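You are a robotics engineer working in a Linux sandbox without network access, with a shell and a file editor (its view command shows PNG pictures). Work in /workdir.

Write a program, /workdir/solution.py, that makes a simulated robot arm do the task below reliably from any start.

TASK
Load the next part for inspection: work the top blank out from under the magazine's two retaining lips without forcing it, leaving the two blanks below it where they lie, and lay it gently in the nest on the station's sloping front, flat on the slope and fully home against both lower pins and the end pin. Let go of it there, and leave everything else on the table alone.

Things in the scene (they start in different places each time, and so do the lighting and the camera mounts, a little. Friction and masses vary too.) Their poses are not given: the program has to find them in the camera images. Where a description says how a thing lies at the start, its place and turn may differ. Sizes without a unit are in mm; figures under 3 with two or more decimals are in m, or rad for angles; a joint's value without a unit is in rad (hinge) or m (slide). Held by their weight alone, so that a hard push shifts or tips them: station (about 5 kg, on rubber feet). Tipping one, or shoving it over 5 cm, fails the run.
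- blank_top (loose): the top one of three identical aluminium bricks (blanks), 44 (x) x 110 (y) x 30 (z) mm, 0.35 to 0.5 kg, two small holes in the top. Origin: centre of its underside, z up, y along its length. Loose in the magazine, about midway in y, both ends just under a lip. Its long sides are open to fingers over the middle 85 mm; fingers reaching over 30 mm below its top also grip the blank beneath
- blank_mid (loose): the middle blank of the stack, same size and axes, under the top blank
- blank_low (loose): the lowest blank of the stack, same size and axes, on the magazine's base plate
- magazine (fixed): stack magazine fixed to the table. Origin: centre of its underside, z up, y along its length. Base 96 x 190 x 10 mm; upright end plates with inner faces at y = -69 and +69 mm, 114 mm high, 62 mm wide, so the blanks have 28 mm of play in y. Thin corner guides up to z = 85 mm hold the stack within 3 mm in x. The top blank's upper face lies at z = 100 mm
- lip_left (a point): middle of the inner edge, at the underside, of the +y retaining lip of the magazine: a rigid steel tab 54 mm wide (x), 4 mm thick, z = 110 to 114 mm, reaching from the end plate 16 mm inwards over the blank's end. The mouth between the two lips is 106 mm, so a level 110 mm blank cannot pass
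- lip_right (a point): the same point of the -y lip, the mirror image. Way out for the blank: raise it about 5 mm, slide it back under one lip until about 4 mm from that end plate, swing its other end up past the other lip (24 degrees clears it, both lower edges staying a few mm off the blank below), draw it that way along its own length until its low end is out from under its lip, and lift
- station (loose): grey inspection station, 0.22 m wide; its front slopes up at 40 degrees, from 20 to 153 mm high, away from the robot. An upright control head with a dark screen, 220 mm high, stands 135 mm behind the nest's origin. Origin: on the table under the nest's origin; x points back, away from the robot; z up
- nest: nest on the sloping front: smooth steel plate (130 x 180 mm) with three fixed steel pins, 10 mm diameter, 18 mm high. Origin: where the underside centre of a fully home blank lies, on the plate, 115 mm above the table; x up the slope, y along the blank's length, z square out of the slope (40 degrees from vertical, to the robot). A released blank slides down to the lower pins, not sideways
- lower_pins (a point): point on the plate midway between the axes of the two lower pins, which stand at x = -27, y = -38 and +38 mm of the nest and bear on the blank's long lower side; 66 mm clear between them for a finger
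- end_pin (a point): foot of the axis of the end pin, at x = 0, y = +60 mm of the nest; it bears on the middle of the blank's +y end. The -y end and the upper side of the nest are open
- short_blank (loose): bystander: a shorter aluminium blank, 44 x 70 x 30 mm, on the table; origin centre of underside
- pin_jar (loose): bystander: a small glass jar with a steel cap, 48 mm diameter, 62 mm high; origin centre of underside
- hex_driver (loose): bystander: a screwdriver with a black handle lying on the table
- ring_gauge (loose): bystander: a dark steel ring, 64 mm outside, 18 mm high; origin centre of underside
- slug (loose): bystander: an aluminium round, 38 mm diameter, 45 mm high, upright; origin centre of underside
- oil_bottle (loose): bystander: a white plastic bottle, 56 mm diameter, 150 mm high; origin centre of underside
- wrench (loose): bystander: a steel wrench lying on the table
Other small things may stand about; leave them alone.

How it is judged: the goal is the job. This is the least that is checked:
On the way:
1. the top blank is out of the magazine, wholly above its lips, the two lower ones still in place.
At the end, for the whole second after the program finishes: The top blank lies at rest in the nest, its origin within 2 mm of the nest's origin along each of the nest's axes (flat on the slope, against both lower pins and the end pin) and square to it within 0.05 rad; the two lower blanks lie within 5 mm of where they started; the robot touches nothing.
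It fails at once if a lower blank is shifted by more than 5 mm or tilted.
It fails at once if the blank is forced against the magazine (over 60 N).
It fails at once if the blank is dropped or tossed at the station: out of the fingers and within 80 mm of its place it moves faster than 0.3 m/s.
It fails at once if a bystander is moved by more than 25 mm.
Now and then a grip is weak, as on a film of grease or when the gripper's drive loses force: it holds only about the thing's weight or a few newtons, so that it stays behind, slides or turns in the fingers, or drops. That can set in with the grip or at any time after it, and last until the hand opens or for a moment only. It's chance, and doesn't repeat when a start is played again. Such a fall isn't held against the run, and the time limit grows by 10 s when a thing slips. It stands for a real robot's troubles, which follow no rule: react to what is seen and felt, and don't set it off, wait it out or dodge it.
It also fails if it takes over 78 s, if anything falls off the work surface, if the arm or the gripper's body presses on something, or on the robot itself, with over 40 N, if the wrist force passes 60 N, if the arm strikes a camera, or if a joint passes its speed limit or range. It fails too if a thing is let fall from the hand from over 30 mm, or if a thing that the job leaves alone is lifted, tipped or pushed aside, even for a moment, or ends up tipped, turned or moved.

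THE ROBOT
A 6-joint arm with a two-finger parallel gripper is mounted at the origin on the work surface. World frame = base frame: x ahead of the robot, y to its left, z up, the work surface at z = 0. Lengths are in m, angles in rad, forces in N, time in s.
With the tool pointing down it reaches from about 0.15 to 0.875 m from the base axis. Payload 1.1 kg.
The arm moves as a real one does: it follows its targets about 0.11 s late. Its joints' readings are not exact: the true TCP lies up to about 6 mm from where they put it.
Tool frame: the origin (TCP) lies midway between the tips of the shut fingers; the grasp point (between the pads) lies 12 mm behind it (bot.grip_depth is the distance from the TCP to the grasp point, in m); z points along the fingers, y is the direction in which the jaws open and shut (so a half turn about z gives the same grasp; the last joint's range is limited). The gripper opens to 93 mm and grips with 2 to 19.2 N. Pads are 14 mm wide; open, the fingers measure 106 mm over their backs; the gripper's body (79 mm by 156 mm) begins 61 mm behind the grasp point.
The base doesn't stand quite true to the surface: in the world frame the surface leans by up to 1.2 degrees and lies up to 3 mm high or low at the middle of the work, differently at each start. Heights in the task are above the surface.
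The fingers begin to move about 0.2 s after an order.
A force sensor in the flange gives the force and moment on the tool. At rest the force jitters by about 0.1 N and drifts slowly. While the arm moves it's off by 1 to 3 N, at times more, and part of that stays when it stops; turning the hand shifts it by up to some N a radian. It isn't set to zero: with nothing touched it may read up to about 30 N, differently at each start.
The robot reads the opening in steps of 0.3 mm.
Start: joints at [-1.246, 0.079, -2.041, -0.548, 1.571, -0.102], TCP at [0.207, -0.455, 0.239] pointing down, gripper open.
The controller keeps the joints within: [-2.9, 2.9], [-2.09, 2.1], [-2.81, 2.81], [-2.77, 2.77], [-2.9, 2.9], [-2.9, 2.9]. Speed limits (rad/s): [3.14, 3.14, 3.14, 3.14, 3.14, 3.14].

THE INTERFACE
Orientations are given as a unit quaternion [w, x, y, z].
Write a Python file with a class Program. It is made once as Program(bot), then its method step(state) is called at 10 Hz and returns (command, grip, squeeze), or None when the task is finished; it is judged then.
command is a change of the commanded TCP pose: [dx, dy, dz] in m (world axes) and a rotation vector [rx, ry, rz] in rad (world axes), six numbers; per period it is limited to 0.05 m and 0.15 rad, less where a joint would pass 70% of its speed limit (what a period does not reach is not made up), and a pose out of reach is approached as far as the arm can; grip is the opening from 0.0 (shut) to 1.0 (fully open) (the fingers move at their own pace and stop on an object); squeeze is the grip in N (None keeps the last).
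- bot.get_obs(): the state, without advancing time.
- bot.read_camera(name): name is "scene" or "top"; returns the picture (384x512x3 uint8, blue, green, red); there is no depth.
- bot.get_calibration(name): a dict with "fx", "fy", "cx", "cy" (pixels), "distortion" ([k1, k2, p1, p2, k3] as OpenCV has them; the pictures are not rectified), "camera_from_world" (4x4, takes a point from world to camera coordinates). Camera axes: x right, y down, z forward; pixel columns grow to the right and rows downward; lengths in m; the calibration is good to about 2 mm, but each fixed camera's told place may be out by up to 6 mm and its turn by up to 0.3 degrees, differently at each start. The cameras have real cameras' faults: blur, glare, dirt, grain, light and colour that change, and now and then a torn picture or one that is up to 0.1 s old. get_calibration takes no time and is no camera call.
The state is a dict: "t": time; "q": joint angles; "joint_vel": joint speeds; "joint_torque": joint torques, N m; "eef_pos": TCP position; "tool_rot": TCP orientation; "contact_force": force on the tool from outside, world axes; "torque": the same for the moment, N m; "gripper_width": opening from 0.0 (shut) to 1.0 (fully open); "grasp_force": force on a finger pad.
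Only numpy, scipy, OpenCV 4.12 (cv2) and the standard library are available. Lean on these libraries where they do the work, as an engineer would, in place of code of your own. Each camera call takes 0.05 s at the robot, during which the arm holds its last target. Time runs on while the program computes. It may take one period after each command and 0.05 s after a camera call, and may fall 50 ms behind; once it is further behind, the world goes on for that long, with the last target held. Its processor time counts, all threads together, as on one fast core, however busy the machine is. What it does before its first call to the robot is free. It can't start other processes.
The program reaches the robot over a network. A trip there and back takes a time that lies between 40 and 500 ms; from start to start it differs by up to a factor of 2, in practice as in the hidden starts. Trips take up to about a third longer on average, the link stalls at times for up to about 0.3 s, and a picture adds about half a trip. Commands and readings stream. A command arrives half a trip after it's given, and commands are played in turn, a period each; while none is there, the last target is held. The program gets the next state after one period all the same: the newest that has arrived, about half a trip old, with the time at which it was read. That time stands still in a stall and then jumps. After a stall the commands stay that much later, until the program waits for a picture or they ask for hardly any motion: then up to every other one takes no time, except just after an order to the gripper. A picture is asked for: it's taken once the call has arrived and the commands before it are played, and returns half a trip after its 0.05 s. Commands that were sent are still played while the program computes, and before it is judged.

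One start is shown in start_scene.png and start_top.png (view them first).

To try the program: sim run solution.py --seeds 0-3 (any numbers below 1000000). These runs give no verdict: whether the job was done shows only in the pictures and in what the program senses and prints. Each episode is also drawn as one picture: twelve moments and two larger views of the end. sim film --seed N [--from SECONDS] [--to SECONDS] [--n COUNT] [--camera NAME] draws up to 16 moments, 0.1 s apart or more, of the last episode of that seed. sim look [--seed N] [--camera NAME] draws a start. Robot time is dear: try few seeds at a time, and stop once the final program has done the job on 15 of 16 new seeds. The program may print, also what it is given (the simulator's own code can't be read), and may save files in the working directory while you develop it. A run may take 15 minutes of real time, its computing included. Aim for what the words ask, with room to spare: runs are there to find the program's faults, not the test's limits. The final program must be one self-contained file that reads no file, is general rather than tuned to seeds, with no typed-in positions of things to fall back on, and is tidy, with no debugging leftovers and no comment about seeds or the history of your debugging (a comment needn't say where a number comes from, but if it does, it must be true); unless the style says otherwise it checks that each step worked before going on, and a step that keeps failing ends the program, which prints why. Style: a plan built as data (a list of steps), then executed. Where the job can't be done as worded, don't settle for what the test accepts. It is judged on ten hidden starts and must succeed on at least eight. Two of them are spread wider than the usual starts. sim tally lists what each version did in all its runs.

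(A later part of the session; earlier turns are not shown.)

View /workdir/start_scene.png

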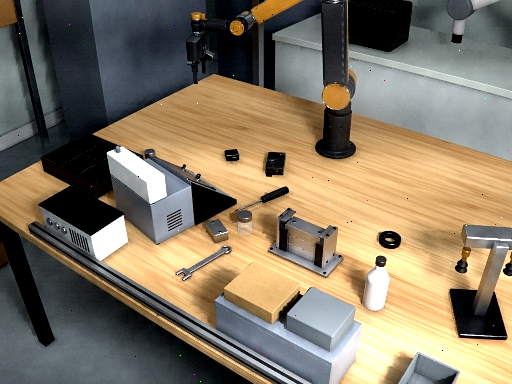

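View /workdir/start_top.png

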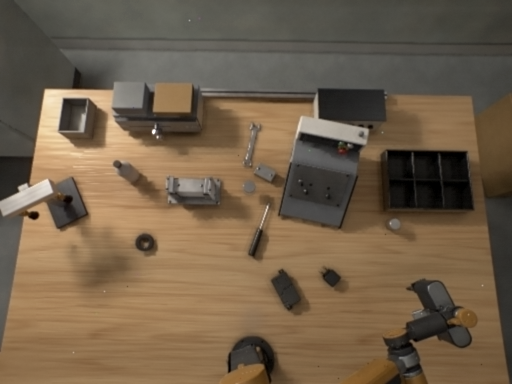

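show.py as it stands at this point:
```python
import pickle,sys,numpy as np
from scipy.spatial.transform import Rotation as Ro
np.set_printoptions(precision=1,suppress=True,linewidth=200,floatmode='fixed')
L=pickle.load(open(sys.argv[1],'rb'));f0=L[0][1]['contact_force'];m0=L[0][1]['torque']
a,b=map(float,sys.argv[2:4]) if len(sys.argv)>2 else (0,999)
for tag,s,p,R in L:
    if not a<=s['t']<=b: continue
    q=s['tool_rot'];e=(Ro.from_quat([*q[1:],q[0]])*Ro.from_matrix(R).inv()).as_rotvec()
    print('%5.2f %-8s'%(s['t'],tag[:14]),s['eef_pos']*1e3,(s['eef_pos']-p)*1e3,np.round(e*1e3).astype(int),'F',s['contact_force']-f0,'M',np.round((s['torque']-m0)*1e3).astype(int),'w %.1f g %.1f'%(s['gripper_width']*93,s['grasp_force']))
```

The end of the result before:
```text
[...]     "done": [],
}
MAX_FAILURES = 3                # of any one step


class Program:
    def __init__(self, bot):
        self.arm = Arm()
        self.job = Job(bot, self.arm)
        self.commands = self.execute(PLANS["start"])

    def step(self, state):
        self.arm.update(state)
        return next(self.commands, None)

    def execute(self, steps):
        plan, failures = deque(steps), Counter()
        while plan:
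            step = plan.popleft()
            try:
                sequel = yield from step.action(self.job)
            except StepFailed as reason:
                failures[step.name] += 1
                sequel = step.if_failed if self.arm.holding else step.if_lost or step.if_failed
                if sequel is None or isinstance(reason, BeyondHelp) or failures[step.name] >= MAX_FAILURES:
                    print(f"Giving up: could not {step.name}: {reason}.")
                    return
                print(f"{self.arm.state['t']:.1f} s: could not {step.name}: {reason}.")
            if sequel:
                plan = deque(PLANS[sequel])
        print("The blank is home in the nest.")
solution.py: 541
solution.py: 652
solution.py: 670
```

```bash
cd /workdir; python3 show.py data/log_24646.pkl 13.5 27 | cut -c1-150; sim film --seed 10 --from 19 --to 25 --n 12
```

```text
13.57 grip     [ 555.9 -154.0   70.8] [-0.1 -0.0 -0.1] [-3  0  0] F [-0.8 -0.0  0.6] M [44 79 23] w 47.7 g 0.3
13.66 grip     [ 555.8 -153.9   70.7] [-0.2  0.0 -0.2] [-3  0  0] F [0.0 0.1 0.6] M [77  3 14] w 44.2 g 3.0
13.76 grip     [ 555.8 -153.9   70.7] [-0.2  0.0 -0.2] [-3  0  0] F [-0.3  0.0  0.3] M [95 18 23] w 44.2 g 3.0
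13.87 grip     [ 555.8 -153.9   70.7] [-0.2  0.0 -0.2] [-3  0  0] F [-0.2 -0.3  0.7] M [92 21 17] w 44.2 g 3.0
13.97 grip     [ 555.8 -153.9   70.7] [-0.2  0.0 -0.2] [-3  0  0] F [-0.2 -0.1  0.4] M [89 18 15] w 44.2 g 3.0
14.07 grip     [ 555.8 -153.9   70.8] [-0.2  0.0 -0.2] [-3  0  0] F [-0.7  0.0  1.0] M [101 144  31] w 44.0 g 19.1
14.17 grip     [ 555.8 -153.9   70.8] [-0.2  0.0 -0.2] [-3  0  0] F [-0.8  0.3  1.6] M [101 142  21] w 44.0 g 19.1
14.27 grip     [ 555.8 -153.9   70.8] [-0.2  0.0 -0.2] [-3  0  0] F [-1.1  0.1  1.1] M [ 71 157  20] w 44.0 g 19.1
14.36 grip     [ 555.9 -153.9   70.8] [-0.2  0.0 -0.2] [-3  0  0] F [-0.8  0.0  1.4] M [ 77 169  15] w 44.0 g 19.1
14.47 raise_blank [ 555.8 -153.9   70.8] [-0.2  0.0 -2.7] [-3  0  0] F [-0.4  0.1  1.6] M [ 74 157  25] w 44.0 g 19.1
14.56 raise_blank [ 555.9 -153.9   70.8] [-0.2  0.0 -5.2] [-3  0  0] F [-0.8  0.5  1.3] M [ 85 150  26] w 44.0 g 19.1
14.67 raise_blank [ 555.8 -153.9   70.8] [-0.2  0.0 -5.2] [-3  0  0] F [-0.8 -0.2  1.4] M [ 53 103   7] w 44.0 g 19.1
14.77 raise_blank [ 554.9 -153.5   70.9] [-1.1  0.5 -5.0] [0 4 0] F [-0.8  1.1 -3.9] M [ 89 -11   4] w 44.0 g 19.1
14.87 raise_blank [ 554.7 -153.5   72.9] [-1.3  0.5 -3.0] [0 4 0] F [ 0.2  0.1 -3.6] M [ 74 -30  11] w 44.0 g 19.1
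14.97 raise_blank [ 554.9 -153.5   74.2] [-1.1  0.4 -1.7] [-1  3  0] F [-0.2  0.7 -3.6] M [ 81 -40  26] w 44.0 g 19.1
15.07 raise_blank [ 554.9 -153.5   74.6] [-1.1  0.4 -1.4] [-1  2  0] F [-0.1  0.6 -3.9] M [ 74 -39   9] w 44.0 g 19.1
15.16 raise_blank [ 555.0 -153.6   74.8] [-1.0  0.4 -1.1] [-1  2  0] F [ 0.0  0.8 -4.1] M [ 74 -42   0] w 44.0 g 19.1
15.27 raise_blank [ 555.4 -153.7   75.2] [-0.6  0.2 -0.7] [-2  1  0] F [-0.2  0.8 -4.1] M [ 69 -42   8] w 44.0 g 19.1
15.37 raise_blank [ 555.7 -153.8   75.5] [-0.3  0.1 -0.4] [-2  0  0] F [-0.0  0.1 -3.7] M [ 72 -41  21] w 44.0 g 19.1
15.47 centre   [ 555.8 -153.8   75.6] [-0.8 -0.0 -0.3] [-2  0  0] F [-0.3  0.5 -3.9] M [ 73 -49  17] w 44.0 g 19.1
15.57 centre   [ 555.8 -153.9   75.7] [-1.3 -0.2 -0.2] [-2  0  0] F [-0.2  0.2 -3.9] M [ 82 -53  16] w 44.0 g 19.1
15.67 centre   [ 555.9 -153.9   75.8] [-1.8 -0.3 -0.1] [-2  0  0] F [-0.2  0.3 -3.9] M [ 81 -35  12] w 44.0 g 19.1
15.77 centre   [ 556.5 -154.2   76.2] [-1.9 -0.7  0.3] [-2 -1  0] F [ 0.2 -0.1 -3.6] M [ 92 -38  15] w 44.0 g 19.1
15.87 centre   [ 556.6 -154.4   76.4] [-2.3 -1.0  0.4] [-3  0  0] F [-1.7 -0.1 -4.0] M [ 56 270 117] w 44.0 g 19.1
15.97 centre   [ 556.7 -154.5   76.3] [-2.2 -1.2  0.4] [-3  1 -1] F [-3.9 -0.5 -3.5] M [ 29 579 207] w 44.0 g 19.1
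16.07 centre   [ 556.9 -154.7   75.8] [ 2.8 -0.3 -0.1] [-4  2 -1] F [-6.0 -1.5 -2.8] M [-112 1023  315] w 44.0 g 19.1
16.16 centre   [ 556.9 -154.7   75.2] [ 2.8 -0.3 -0.7] [-4  4 -1] F [-7.4 -1.3 -3.0] M [-153 1192  344] w 44.0 g 19.1
16.27 centre   [ 556.9 -154.6   75.1] [ 2.8 -0.3 -0.8] [-4  4 -1] F [-6.0 -2.0 -2.9] M [-242  962  305] w 44.0 g 19.1
16.37 centre   [ 556.2 -154.1   75.7] [ 2.2  0.3 -0.3] [-2 -1 -1] F [ 0.2  0.4 -3.3] M [110 -29  12] w 44.0 g 19.1
16.47 centre   [ 555.4 -154.0   76.1] [1.3 0.4 0.2] [-2 -2  0] F [ 0.1  0.3 -3.5] M [86 -7  3] w 44.0 g 19.1
16.56 centre   [ 554.9 -153.9   76.0] [0.9 0.4 0.0] [-2 -1  0] F [-0.1  0.6 -3.3] M [ 90 -16   2] w 44.0 g 19.1
16.66 centre   [ 554.6 -154.0   75.9] [ 0.5  0.3 -0.1] [-2 -1  0] F [ 0.2  0.1 -3.4] M [ 89 -20  16] w 44.0 g 19.1
16.76 slide    [ 554.4 -154.1   75.8] [ 0.1  1.1 -0.1] [-2 -1  0] F [ 0.4  0.5 -3.1] M [ 82 -14   8] w 44.0 g 19.1
16.87 slide    [ 554.2 -154.3   75.8] [-0.2  1.9 -0.1] [-2 -1  0] F [-0.2  0.5 -3.0] M [ 86 -16  16] w 44.0 g 19.1
16.97 slide    [ 554.1 -154.4   75.8] [-0.5  2.6 -0.1] [-2  0  0] F [-0.1  0.0 -3.1] M [101  -7  25] w 44.0 g 19.1
17.06 slide    [ 554.0 -154.9   75.8] [-0.8  2.9 -0.1] [-2  0  0] F [-0.5  0.8 -3.0] M [ 85 -21  13] w 44.0 g 19.1
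17.17 slide    [ 553.8 -155.8   75.9] [-1.2  2.9 -0.0] [-2  0  0] F [-0.9  0.4 -2.8] M [107  -4  29] w 44.0 g 19.1
17.27 slide    [ 554.3 -156.8   76.4] [-0.9  2.8  0.5] [-3 -1  0] F [-0.7  0.9 -3.1] M [ 87 -21  27] w 44.0 g 19.1
17.36 slide    [ 554.8 -157.8   76.8] [-0.6  2.8  0.9] [-3 -2  0] F [-0.5  0.4 -3.2] M [ 86 -43  19] w 44.0 g 19.1
17.46 slide    [ 554.9 -158.6   76.5] [-0.6  2.8  0.5] [-3 -1  0] F [-0.0  0.0 -3.9] M [ 76 -41  32] w 44.0 g 19.1
17.56 slide    [ 555.0 -159.5   76.1] [-0.6  2.8  0.2] [-2 -1  0] F [-0.2  0.8 -4.2] M [ 93 -49  24] w 44.0 g 19.1
17.67 slide    [ 555.2 -160.4   76.0] [-0.6  2.7  0.0] [-2 -1  0] F [-0.5  0.3 -3.7] M [107 -12  18] w 44.0 g 19.1
17.77 slide    [ 555.4 -161.3   75.9] [-0.6  2.7 -0.0] [-2  0  0] F [-0.1  0.5 -4.1] M [ 91 -37  24] w 44.0 g 19.1
17.86 slide    [ 555.6 -162.1   75.8] [-0.6  2.8 -0.1] [-2  0  0] F [-0.0  0.7 -3.9] M [ 85 -32   1] w 44.0 g 19.1
17.96 slide    [ 555.8 -163.0   75.8] [-0.6  2.8 -0.1] [-2  0  0] F [-0.3 -0.1 -3.4] M [ 95 -31  34] w 44.0 g 19.1
18.07 slide    [ 555.9 -164.0   75.8] [-0.6  2.7 -0.1] [-2  0  0] F [-0.7  0.5 -3.3] M [ 91 -31  13] w 44.0 g 19.1
18.17 slide    [ 556.1 -164.9   75.8] [-0.6  2.7 -0.1] [-2  0  0] F [-0.7 -0.0 -3.9] M [ 92 -49  20] w 44.0 g 19.1
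18.27 slide    [ 556.3 -165.7   75.8] [-0.6  2.7 -0.1] [-2  0  0] F [-0.0  0.5 -3.6] M [ 85 -25   1] w 44.0 g 19.1
18.37 slide    [ 556.5 -166.6   75.8] [-0.6  2.7 -0.1] [-2  0  0] F [-0.0  0.5 -2.9] M [ 92 -22  14] w 44.0 g 19.1
18.46 slide    [ 556.6 -167.4   75.8] [-0.6  2.8 -0.1] [-2  0  0] F [-0.7  0.3 -3.5] M [ 93 -24   1] w 44.0 g 19.1
18.57 slide    [ 556.8 -167.9   75.7] [-0.7  3.2 -0.3] [-1  0  1] F [-1.1  2.2 -3.3] M [429  39  78] w 44.0 g 19.1
18.67 slide    [ 556.8 -167.9   75.4] [-0.6  3.2 -0.6] [0 0 1] F [-2.1  4.6 -2.9] M [805 172 103] w 44.0 g 19.1
18.77 slide    [ 556.9 -167.9   75.1] [ 0.9 -3.9 -0.8] [2 1 2] F [-2.9  6.7 -2.4] M [1193  267  149] w 44.0 g 19.1
18.87 slide    [ 557.0 -167.9   74.8] [ 1.0 -3.9 -1.1] [4 1 3] F [-3.0  8.2 -2.2] M [1393  318  172] w 44.0 g 19.1
18.97 slide    [ 557.0 -167.9   74.8] [ 1.0 -3.9 -1.1] [3 1 3] F [-2.6  6.1 -2.7] M [1056  194  147] w 44.0 g 19.1
19.07 slide    [ 556.6 -167.0   75.0] [ 0.6 -3.0 -0.9] [-3  1 -1] F [-0.5  0.9 -2.8] M [137 -35  30] w 44.0 g 19.1
19.17 slide    [ 556.1 -165.8   75.2] [ 0.0 -1.8 -0.8] [-3  1 -1] F [-0.6  0.1 -3.8] M [108 -23  28] w 44.0 g 19.1
19.26 swing    [ 556.0 -165.4   75.4] [-0.1 -1.4 -0.4] [-4  0 -1] F [-0.2  0.1 -2.9] M [ 97 -35  20] w 44.0 g 19.1
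19.36 swing    [ 555.9 -165.0   75.6] [-0.1 -1.1 -0.4] [-7 -1 -1] F [-0.4  0.5 -3.6] M [ 95 -27  21] w 44.0 g 19.1
19.47 swing    [ 556.0 -164.6   75.7] [-0.0 -0.8 -0.6] [-13  -2  -1] F [-0.4 -0.1 -2.9] M [104 -20  20] w 44.0 g 19.1
19.56 swing    [ 556.1 -164.3   75.8] [ 0.1 -0.8 -0.9] [-20  -4  -1] F [-0.3 -0.4 -3.5] M [106 -26  26] w 44.0 g 19.1
19.66 swing    [ 555.8 -163.6   75.6] [-0.1 -0.3 -1.6] [-27  -5   0] F [-0.0 -0.1 -3.5] M [ 82 -35  17] w 44.0 g 19.1
19.77 swing    [ 555.3 -162.5   75.4] [-0.5  0.5 -2.4] [-32  -5   1] F [-0.6  0.2 -3.7] M [ 90 -24  32] w 44.0 g 19.1
19.86 swing    [ 555.5 -162.5   76.0] [-0.3  0.2 -2.6] [-40  -7   1] F [-0.2 -0.1 -2.8] M [ 78 -31  42] w 44.0 g 19.1
19.96 swing    [ 555.7 -162.7   76.7] [-0.0 -0.3 -2.6] [-46  -9   1] F [-0.6 -0.4 -3.3] M [ 36 -44  35] w 44.0 g 19.1
20.06 swing    [ 555.7 -162.8   77.4] [ 0.1 -0.7 -2.8] [-52 -10   1] F [-0.5  0.2 -3.2] M [ 32 -41  13] w 44.0 g 19.1
20.17 swing    [ 555.6 -162.6   78.3] [ 0.1 -1.0 -2.9] [-56 -11   0] F [ 0.1  0.2 -3.8] M [  5 -22  25] w 44.0 g 19.1
20.26 swing    [ 555.6 -162.4   79.0] [ 0.1 -1.1 -3.2] [-61 -12   0] F [ 0.2  0.9 -3.1] M [-10 -28  36] w 44.0 g 19.1
20.36 swing    [ 555.5 -162.1   79.9] [ 0.1 -1.2 -3.3] [-65 -13   0] F [ 0.3  0.3 -4.0] M [-60 -46  29] w 44.0 g 19.1
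20.47 swing    [ 555.5 -161.8   80.9] [ 0.1 -1.2 -3.4] [-67 -13   0] F [-0.7 -0.6 -3.6] M [-79 -51  49] w 44.0 g 19.1
20.56 swing    [ 555.4 -161.4   81.9] [ 0.1 -1.2 -3.6] [-71 -14   0] F [-0.6  0.2 -2.5] M [-108  -48   44] w 44.0 g 19.1
20.66 swing    [ 555.3 -161.1   82.9] [ 0.1 -1.1 -3.7] [-73 -14   0] F [-0.5  0.5 -3.7] M [-156  -61   44] w 44.0 g 19.1
20.76 swing    [ 555.3 -160.7   84.0] [ 0.1 -1.0 -3.7] [-74 -15   0] F [-0.1 -0.2 -5.0] M [-192  -74   44] w 44.0 g 19.1
20.86 swing    [ 555.2 -160.4   85.1] [ 0.1 -1.0 -3.7] [-74 -15   0] F [-0.1  0.3 -4.0] M [-217  -62   45] w 44.0 g 19.1
20.96 swing    [ 555.2 -160.1   86.2] [ 0.1 -0.9 -3.7] [-73 -15   0] F [ 0.2  0.4 -3.7] M [-278  -74   55] w 44.0 g 19.1
21.07 swing    [ 555.1 -159.8   87.5] [ 0.1 -0.7 -3.5] [-70 -14   0] F [-0.9  0.4 -3.1] M [-296  -75   80] w 44.0 g 19.1
21.16 swing    [ 555.1 -159.6   88.6] [ 0.1 -0.6 -3.4] [-70 -14   0] F [ 0.3  0.6 -3.4] M [-345  -66   62] w 44.0 g 19.1
21.27 swing    [ 555.1 -159.4   90.1] [ 0.1 -0.6 -2.9] [-65 -13   0] F [-0.5  0.1 -3.7] M [-367  -83   77] w 44.0 g 19.1
21.37 swing    [ 555.2 -159.3   91.6] [ 0.2 -0.5 -2.2] [-62 -13   0] F [-0.2  0.7 -3.2] M [-428  -91   53] w 44.0 g 19.1
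21.46 swing    [ 555.3 -159.2   92.9] [ 0.3 -0.5 -1.6] [-60 -14   0] F [ 0.3  1.0 -3.5] M [-427  -85   80] w 44.0 g 19.1
21.57 swing    [ 555.2 -159.1   93.7] [ 0.2 -0.4 -1.6] [-53 -12   0] F [ 0.0  0.7 -2.9] M [-473  -72   69] w 44.0 g 19.1
21.66 swing    [ 555.0 -158.9   94.0] [ 0.1 -0.3 -1.8] [-49 -10   0] F [-0.7  0.6 -2.6] M [-497  -87   75] w 44.0 g 19.1
21.77 swing    [ 554.9 -158.8   94.6] [-0.0 -0.2 -1.7] [-41  -8   0] F [-0.1  0.5 -3.6] M [-511  -78   93] w 44.0 g 19.1
21.86 swing    [ 554.9 -158.8   95.1] [-0.0 -0.1 -1.6] [-36  -7   0] F [-0.1  0.5 -3.3] M [-557  -88   84] w 44.0 g 19.1
21.97 swing    [ 554.9 -158.8   95.7] [-0.0 -0.1 -1.3] [-28  -6   0] F [-0.2  0.4 -3.3] M [-572 -102   87] w 44.0 g 19.1
22.07 swing    [ 554.9 -158.7   96.2] [-0.1 -0.1 -1.0] [-21  -4   0] F [-0.4  0.4 -3.2] M [-582  -89   97] w 44.0 g 19.1
22.16 swing    [ 554.9 -158.7   96.5] [-0.1 -0.1 -0.7] [-15  -3   0] F [-0.2 -0.0 -2.7] M [-581  -94  112] w 44.0 g 19.1
22.26 draw     [ 554.9 -158.7   96.8] [ 0.0 -0.4 -0.6] [-9 -2  0] F [ 0.3  0.5 -3.2] M [-612  -95   89] w 44.0 g 19.1
22.37 draw     [ 554.9 -158.7   97.0] [ 0.2 -1.4 -0.8] [-4 -1  0] F [-0.2  0.4 -2.7] M [-623  -98   78] w 44.0 g 19.1
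22.46 draw     [ 554.9 -158.7   97.1] [ 0.5 -2.9 -1.5] [-3  0  0] F [-0.1  0.6 -3.1] M [-623  -92   82] w 44.0 g 19.1
22.56 draw     [ 554.8 -158.6   97.1] [ 0.9 -4.8 -2.5] [-2  0  0] F [ 0.0  0.6 -2.7] M [-610  -86   88] w 44.0 g 19.1
22.67 draw     [ 554.9 -158.5   97.1] [ 1.4 -7.1 -3.5] [-2  0 -1] F [ 0.1  0.4 -2.7] M [-656 -107   92] w 44.0 g 19.1
22.77 draw     [ 554.3 -157.0   97.6] [ 1.4 -8.1 -4.3] [-2  1 -1] F [ 0.1  0.3 -3.1] M [-627  -95  102] w 44.0 g 19.1
22.87 draw     [ 553.8 -154.6   98.7] [ 1.3 -8.3 -4.3] [-2  1 -1] F [-1.2  0.4 -2.7] M [-617 -100   98] w 44.0 g 19.1
22.97 draw     [ 553.4 -152.1  100.2] [ 1.5 -8.0 -4.0] [-2  0  0] F [-0.3  0.4 -2.6] M [-614 -104   97] w 44.0 g 19.1
23.06 draw     [ 553.0 -149.6  101.4] [ 1.4 -7.6 -3.7] [-2  0  0] F [ 0.0  0.2 -2.1] M [-606 -100   97] w 44.0 g 19.1
23.17 draw     [ 552.5 -146.8  102.8] [ 1.2 -6.3 -3.1] [-2  0  0] F [ 0.2 -0.1 -2.5] M [-617  -92   92] w 44.0 g 19.1
23.27 draw     [ 552.0 -144.4  104.0] [ 0.9 -4.9 -2.4] [-2  0  0] F [-0.5 -0.1 -3.2] M [-604 -109  106] w 44.0 g 19.1
23.37 draw     [ 551.6 -142.3  104.9] [ 0.6 -3.2 -1.6] [-2  0  0] F [-0.7  0.0 -3.1] M [-597  -92  106] w 44.0 g 19.1
23.47 draw     [ 551.3 -140.7  105.7] [ 0.3 -1.6 -0.8] [-2  0  0] F [-0.4  0.2 -2.4] M [-594  -84   98] w 44.0 g 19.1
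23.57 draw     [ 551.0 -139.7  106.2] [ 0.1 -0.5 -0.3] [-2  0  0] F [ 0.3  0.5 -2.5] M [-607  -93   86] w 44.0 g 19.1
23.67 draw     [ 550.9 -139.2  106.4] [-0.0 -0.1 -1.4] [-2  0  0] F [-0.2  0.5 -2.8] M [-610  -92   87] w 44.0 g 19.1
23.77 draw     [ 550.9 -139.2  106.4] [-0.1 -0.1 -4.9] [-2  0  0] F [-0.0  0.4 -3.2] M [-626  -96   90] w 44.0 g 19.1
23.87 draw     [ 550.9 -139.2  106.4] [ -0.1  -0.1 -10.4] [-2  0  0] F [-0.3  0.6 -3.0] M [-630  -70   93] w 44.0 g 19.1
23.97 draw     [ 550.7 -139.1  107.3] [ -0.3   0.1 -16.4] [-2  0  0] F [-0.5  1.2 -3.0] M [-652  -81   71] w 44.0 g 19.1
24.07 draw     [ 549.9 -138.7  110.0] [ -1.1   0.4 -21.6] [-1  2  0] F [-0.7 -0.1 -3.3] M [-613  -89  108] w 44.0 g 19.1
24.17 draw     [ 550.2 -138.9  115.5] [ -0.7   0.3 -23.7] [-2  1  0] F [ 0.6  0.8 -3.4] M [-631 -124   96] w 44.0 g 19.1
24.26 draw     [ 550.6 -139.0  122.1] [ -0.4   0.1 -24.1] [-2  0  0] F [ 0.5  0.4 -1.5] M [-621  -81   90] w 44.0 g 19.1
24.37 draw     [ 550.8 -139.1  130.5] [ -0.2  -0.0 -21.2] [-2  0  0] F [-0.3  0.6 -2.8] M [-627  -92   89] w 44.0 g 19.1
24.46 draw     [ 550.9 -139.2  137.7] [ -0.0  -0.0 -17.6] [-2 -1  0] F [ 0.1  0.6 -2.2] M [-613  -78   90] w 44.0 g 19.1
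24.56 draw     [ 551.0 -139.2  144.8] [  0.0  -0.1 -11.7] [-3 -1  0] F [-0.1  0.9 -2.5] M [-626  -98   91] w 44.0 g 19.1
24.66 carry    [ 551.0 -139.2  150.6] [ 0.1 -0.1 -6.8] [14  2  0] F [ 0.7  0.6 -2.4] M [-617  -76   90] w 44.0 g 19.1
24.77 carry    [ 551.0 -139.2  154.7] [ 0.1 -0.1 -5.3] [60 12  0] F [-0.0  1.0 -1.8] M [-611  -88   87] w 44.0 g 19.1
24.87 carry    [ 551.0 -139.2  156.3] [ 0.0 -0.1 -7.5] [128  26   0] F [-0.1  0.6 -2.7] M [-612  -96   99] w 44.0 g 19.1
24.96 carry    [ 551.6 -139.8  157.6] [  0.6  -0.7 -10.6] [194  39  -1] F [ 0.3  0.0 -2.7] M [-613  -95   80] w 44.0 g 19.1
25.07 carry    [ 551.2 -139.8  159.6] [  0.2  -0.7 -13.2] [232  48  -1] F [-0.3  0.8 -3.8] M [-566  -81   68] w 44.0 g 19.1
25.17 carry    [ 551.2 -139.6  163.1] [  0.2  -0.5 -13.4] [237  49   0] F [-1.2  0.8 -3.5] M [-428  -72   80] w 44.0 g 19.1
25.27 carry    [ 551.3 -139.3  167.6] [  0.3  -0.2 -11.5] [206  43   1] F [ 0.1  0.3 -3.7] M [-286  -57   61] w 44.0 g 19.1
25.37 carry    [ 551.3 -138.9  172.2] [ 0.3  0.2 -7.8] [144  29   1] F [ 0.3  0.6 -2.8] M [-136  -40   40] w 44.0 g 19.1
25.47 carry    [ 551.4 -138.5  176.2] [ 0.2 -1.8 -3.9] [75 15  3] F [ 0.1  0.4 -2.5] M [-44 -37   4] w 44.0 g 19.1
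25.57 carry    [ 551.4 -138.1  179.0] [-0.2 -8.7 -1.4] [28  4  6] F [ 0.4  0.3 -3.7] M [ 80 -23  18] w 44.0 g 19.1
25.67 carry    [ 551.3 -138.0  180.1] [ -1.0 -20.6  -0.7] [ 5  0 11] F [-0.7  0.1 -3.8] M [ 55 -46  33] w 44.0 g 19.1
25.77 carry    [ 551.2 -136.3  180.1] [ -2.2 -35.3  -1.3] [-1  0 16] F [-0.4 -1.0 -3.4] M [ 33 -19  33] w 44.0 g 19.1
25.86 carry    [ 551.5 -130.8  180.1] [ -3.2 -50.1  -2.1] [-2  0 21] F [ 0.8 -0.2 -3.5] M [ 20 -27   2] w 44.0 g 19.1
25.97 carry    [ 552.2 -118.7  180.5] [ -4.0 -61.8  -2.5] [-2  0 26] F [ 0.3 -0.8 -3.7] M [ 27 -20  23] w 44.0 g 19.1
26.07 carry    [ 553.3 -102.8  181.2] [ -4.6 -72.6  -2.9] [-2  0 32] F [ 0.5  1.2 -2.1] M [ 48 -15  30] w 44.0 g 19.1
26.16 carry    [554.6 -84.9 182.0] [ -5.2 -83.5  -3.2] [-2  0 37] F [ 0.4 -1.1 -2.8] M [64 -6 35] w 44.0 g 19.1
26.26 carry    [556.3 -62.0 183.1] [ -5.4 -91.0  -3.2] [-2 -2 41] F [-1.4 -0.7 -3.0] M [ 75 -28  33] w 44.0 g 19.1
26.36 carry    [558.0 -36.0 184.1] [ -5.7 -96.2  -3.4] [-2 -2 43] F [-0.9 -0.1 -4.6] M [ 79 -68  33] w 44.0 g 19.1
26.47 carry    [558.9  -5.0 184.3] [ -6.8 -96.5  -4.4] [-2  1 44] F [-1.0 -0.6 -3.8] M [93 -4 26] w 44.0 g 19.1
26.57 carry    [561.0  25.1 186.8] [ -6.6 -96.8  -3.1] [-2 -2 44] F [ 1.8 -1.0 -4.0] M [ 99 -53  43] w 44.0 g 19.1
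26.66 carry    [562.9  53.5 188.3] [ -6.6 -97.3  -2.6] [-2 -2 45] F [ 0.3  0.7 -3.2] M [121 -43  57] w 44.0 g 19.1
26.77 carry    [564.9  87.2 189.5] [ -6.2 -90.3  -2.4] [-2 -2 42] F [ 0.5 -0.6 -1.4] M [116 -52  31] w 44.0 g 19.1
26.86 carry    [566.6 115.1 190.6] [ -6.0 -86.1  -2.2] [-2 -2 40] F [-1.1 -0.4 -4.6] M [143 -34  44] w 44.0 g 19.1
26.96 carry    [568.4 144.3 191.7] [ -5.6 -77.2  -1.9] [-2 -2 37] F [-1.2  0.0 -3.9] M [150 -48  60] w 44.0 g 19.1
picture: /workdir/pics/part_2_10.png
```

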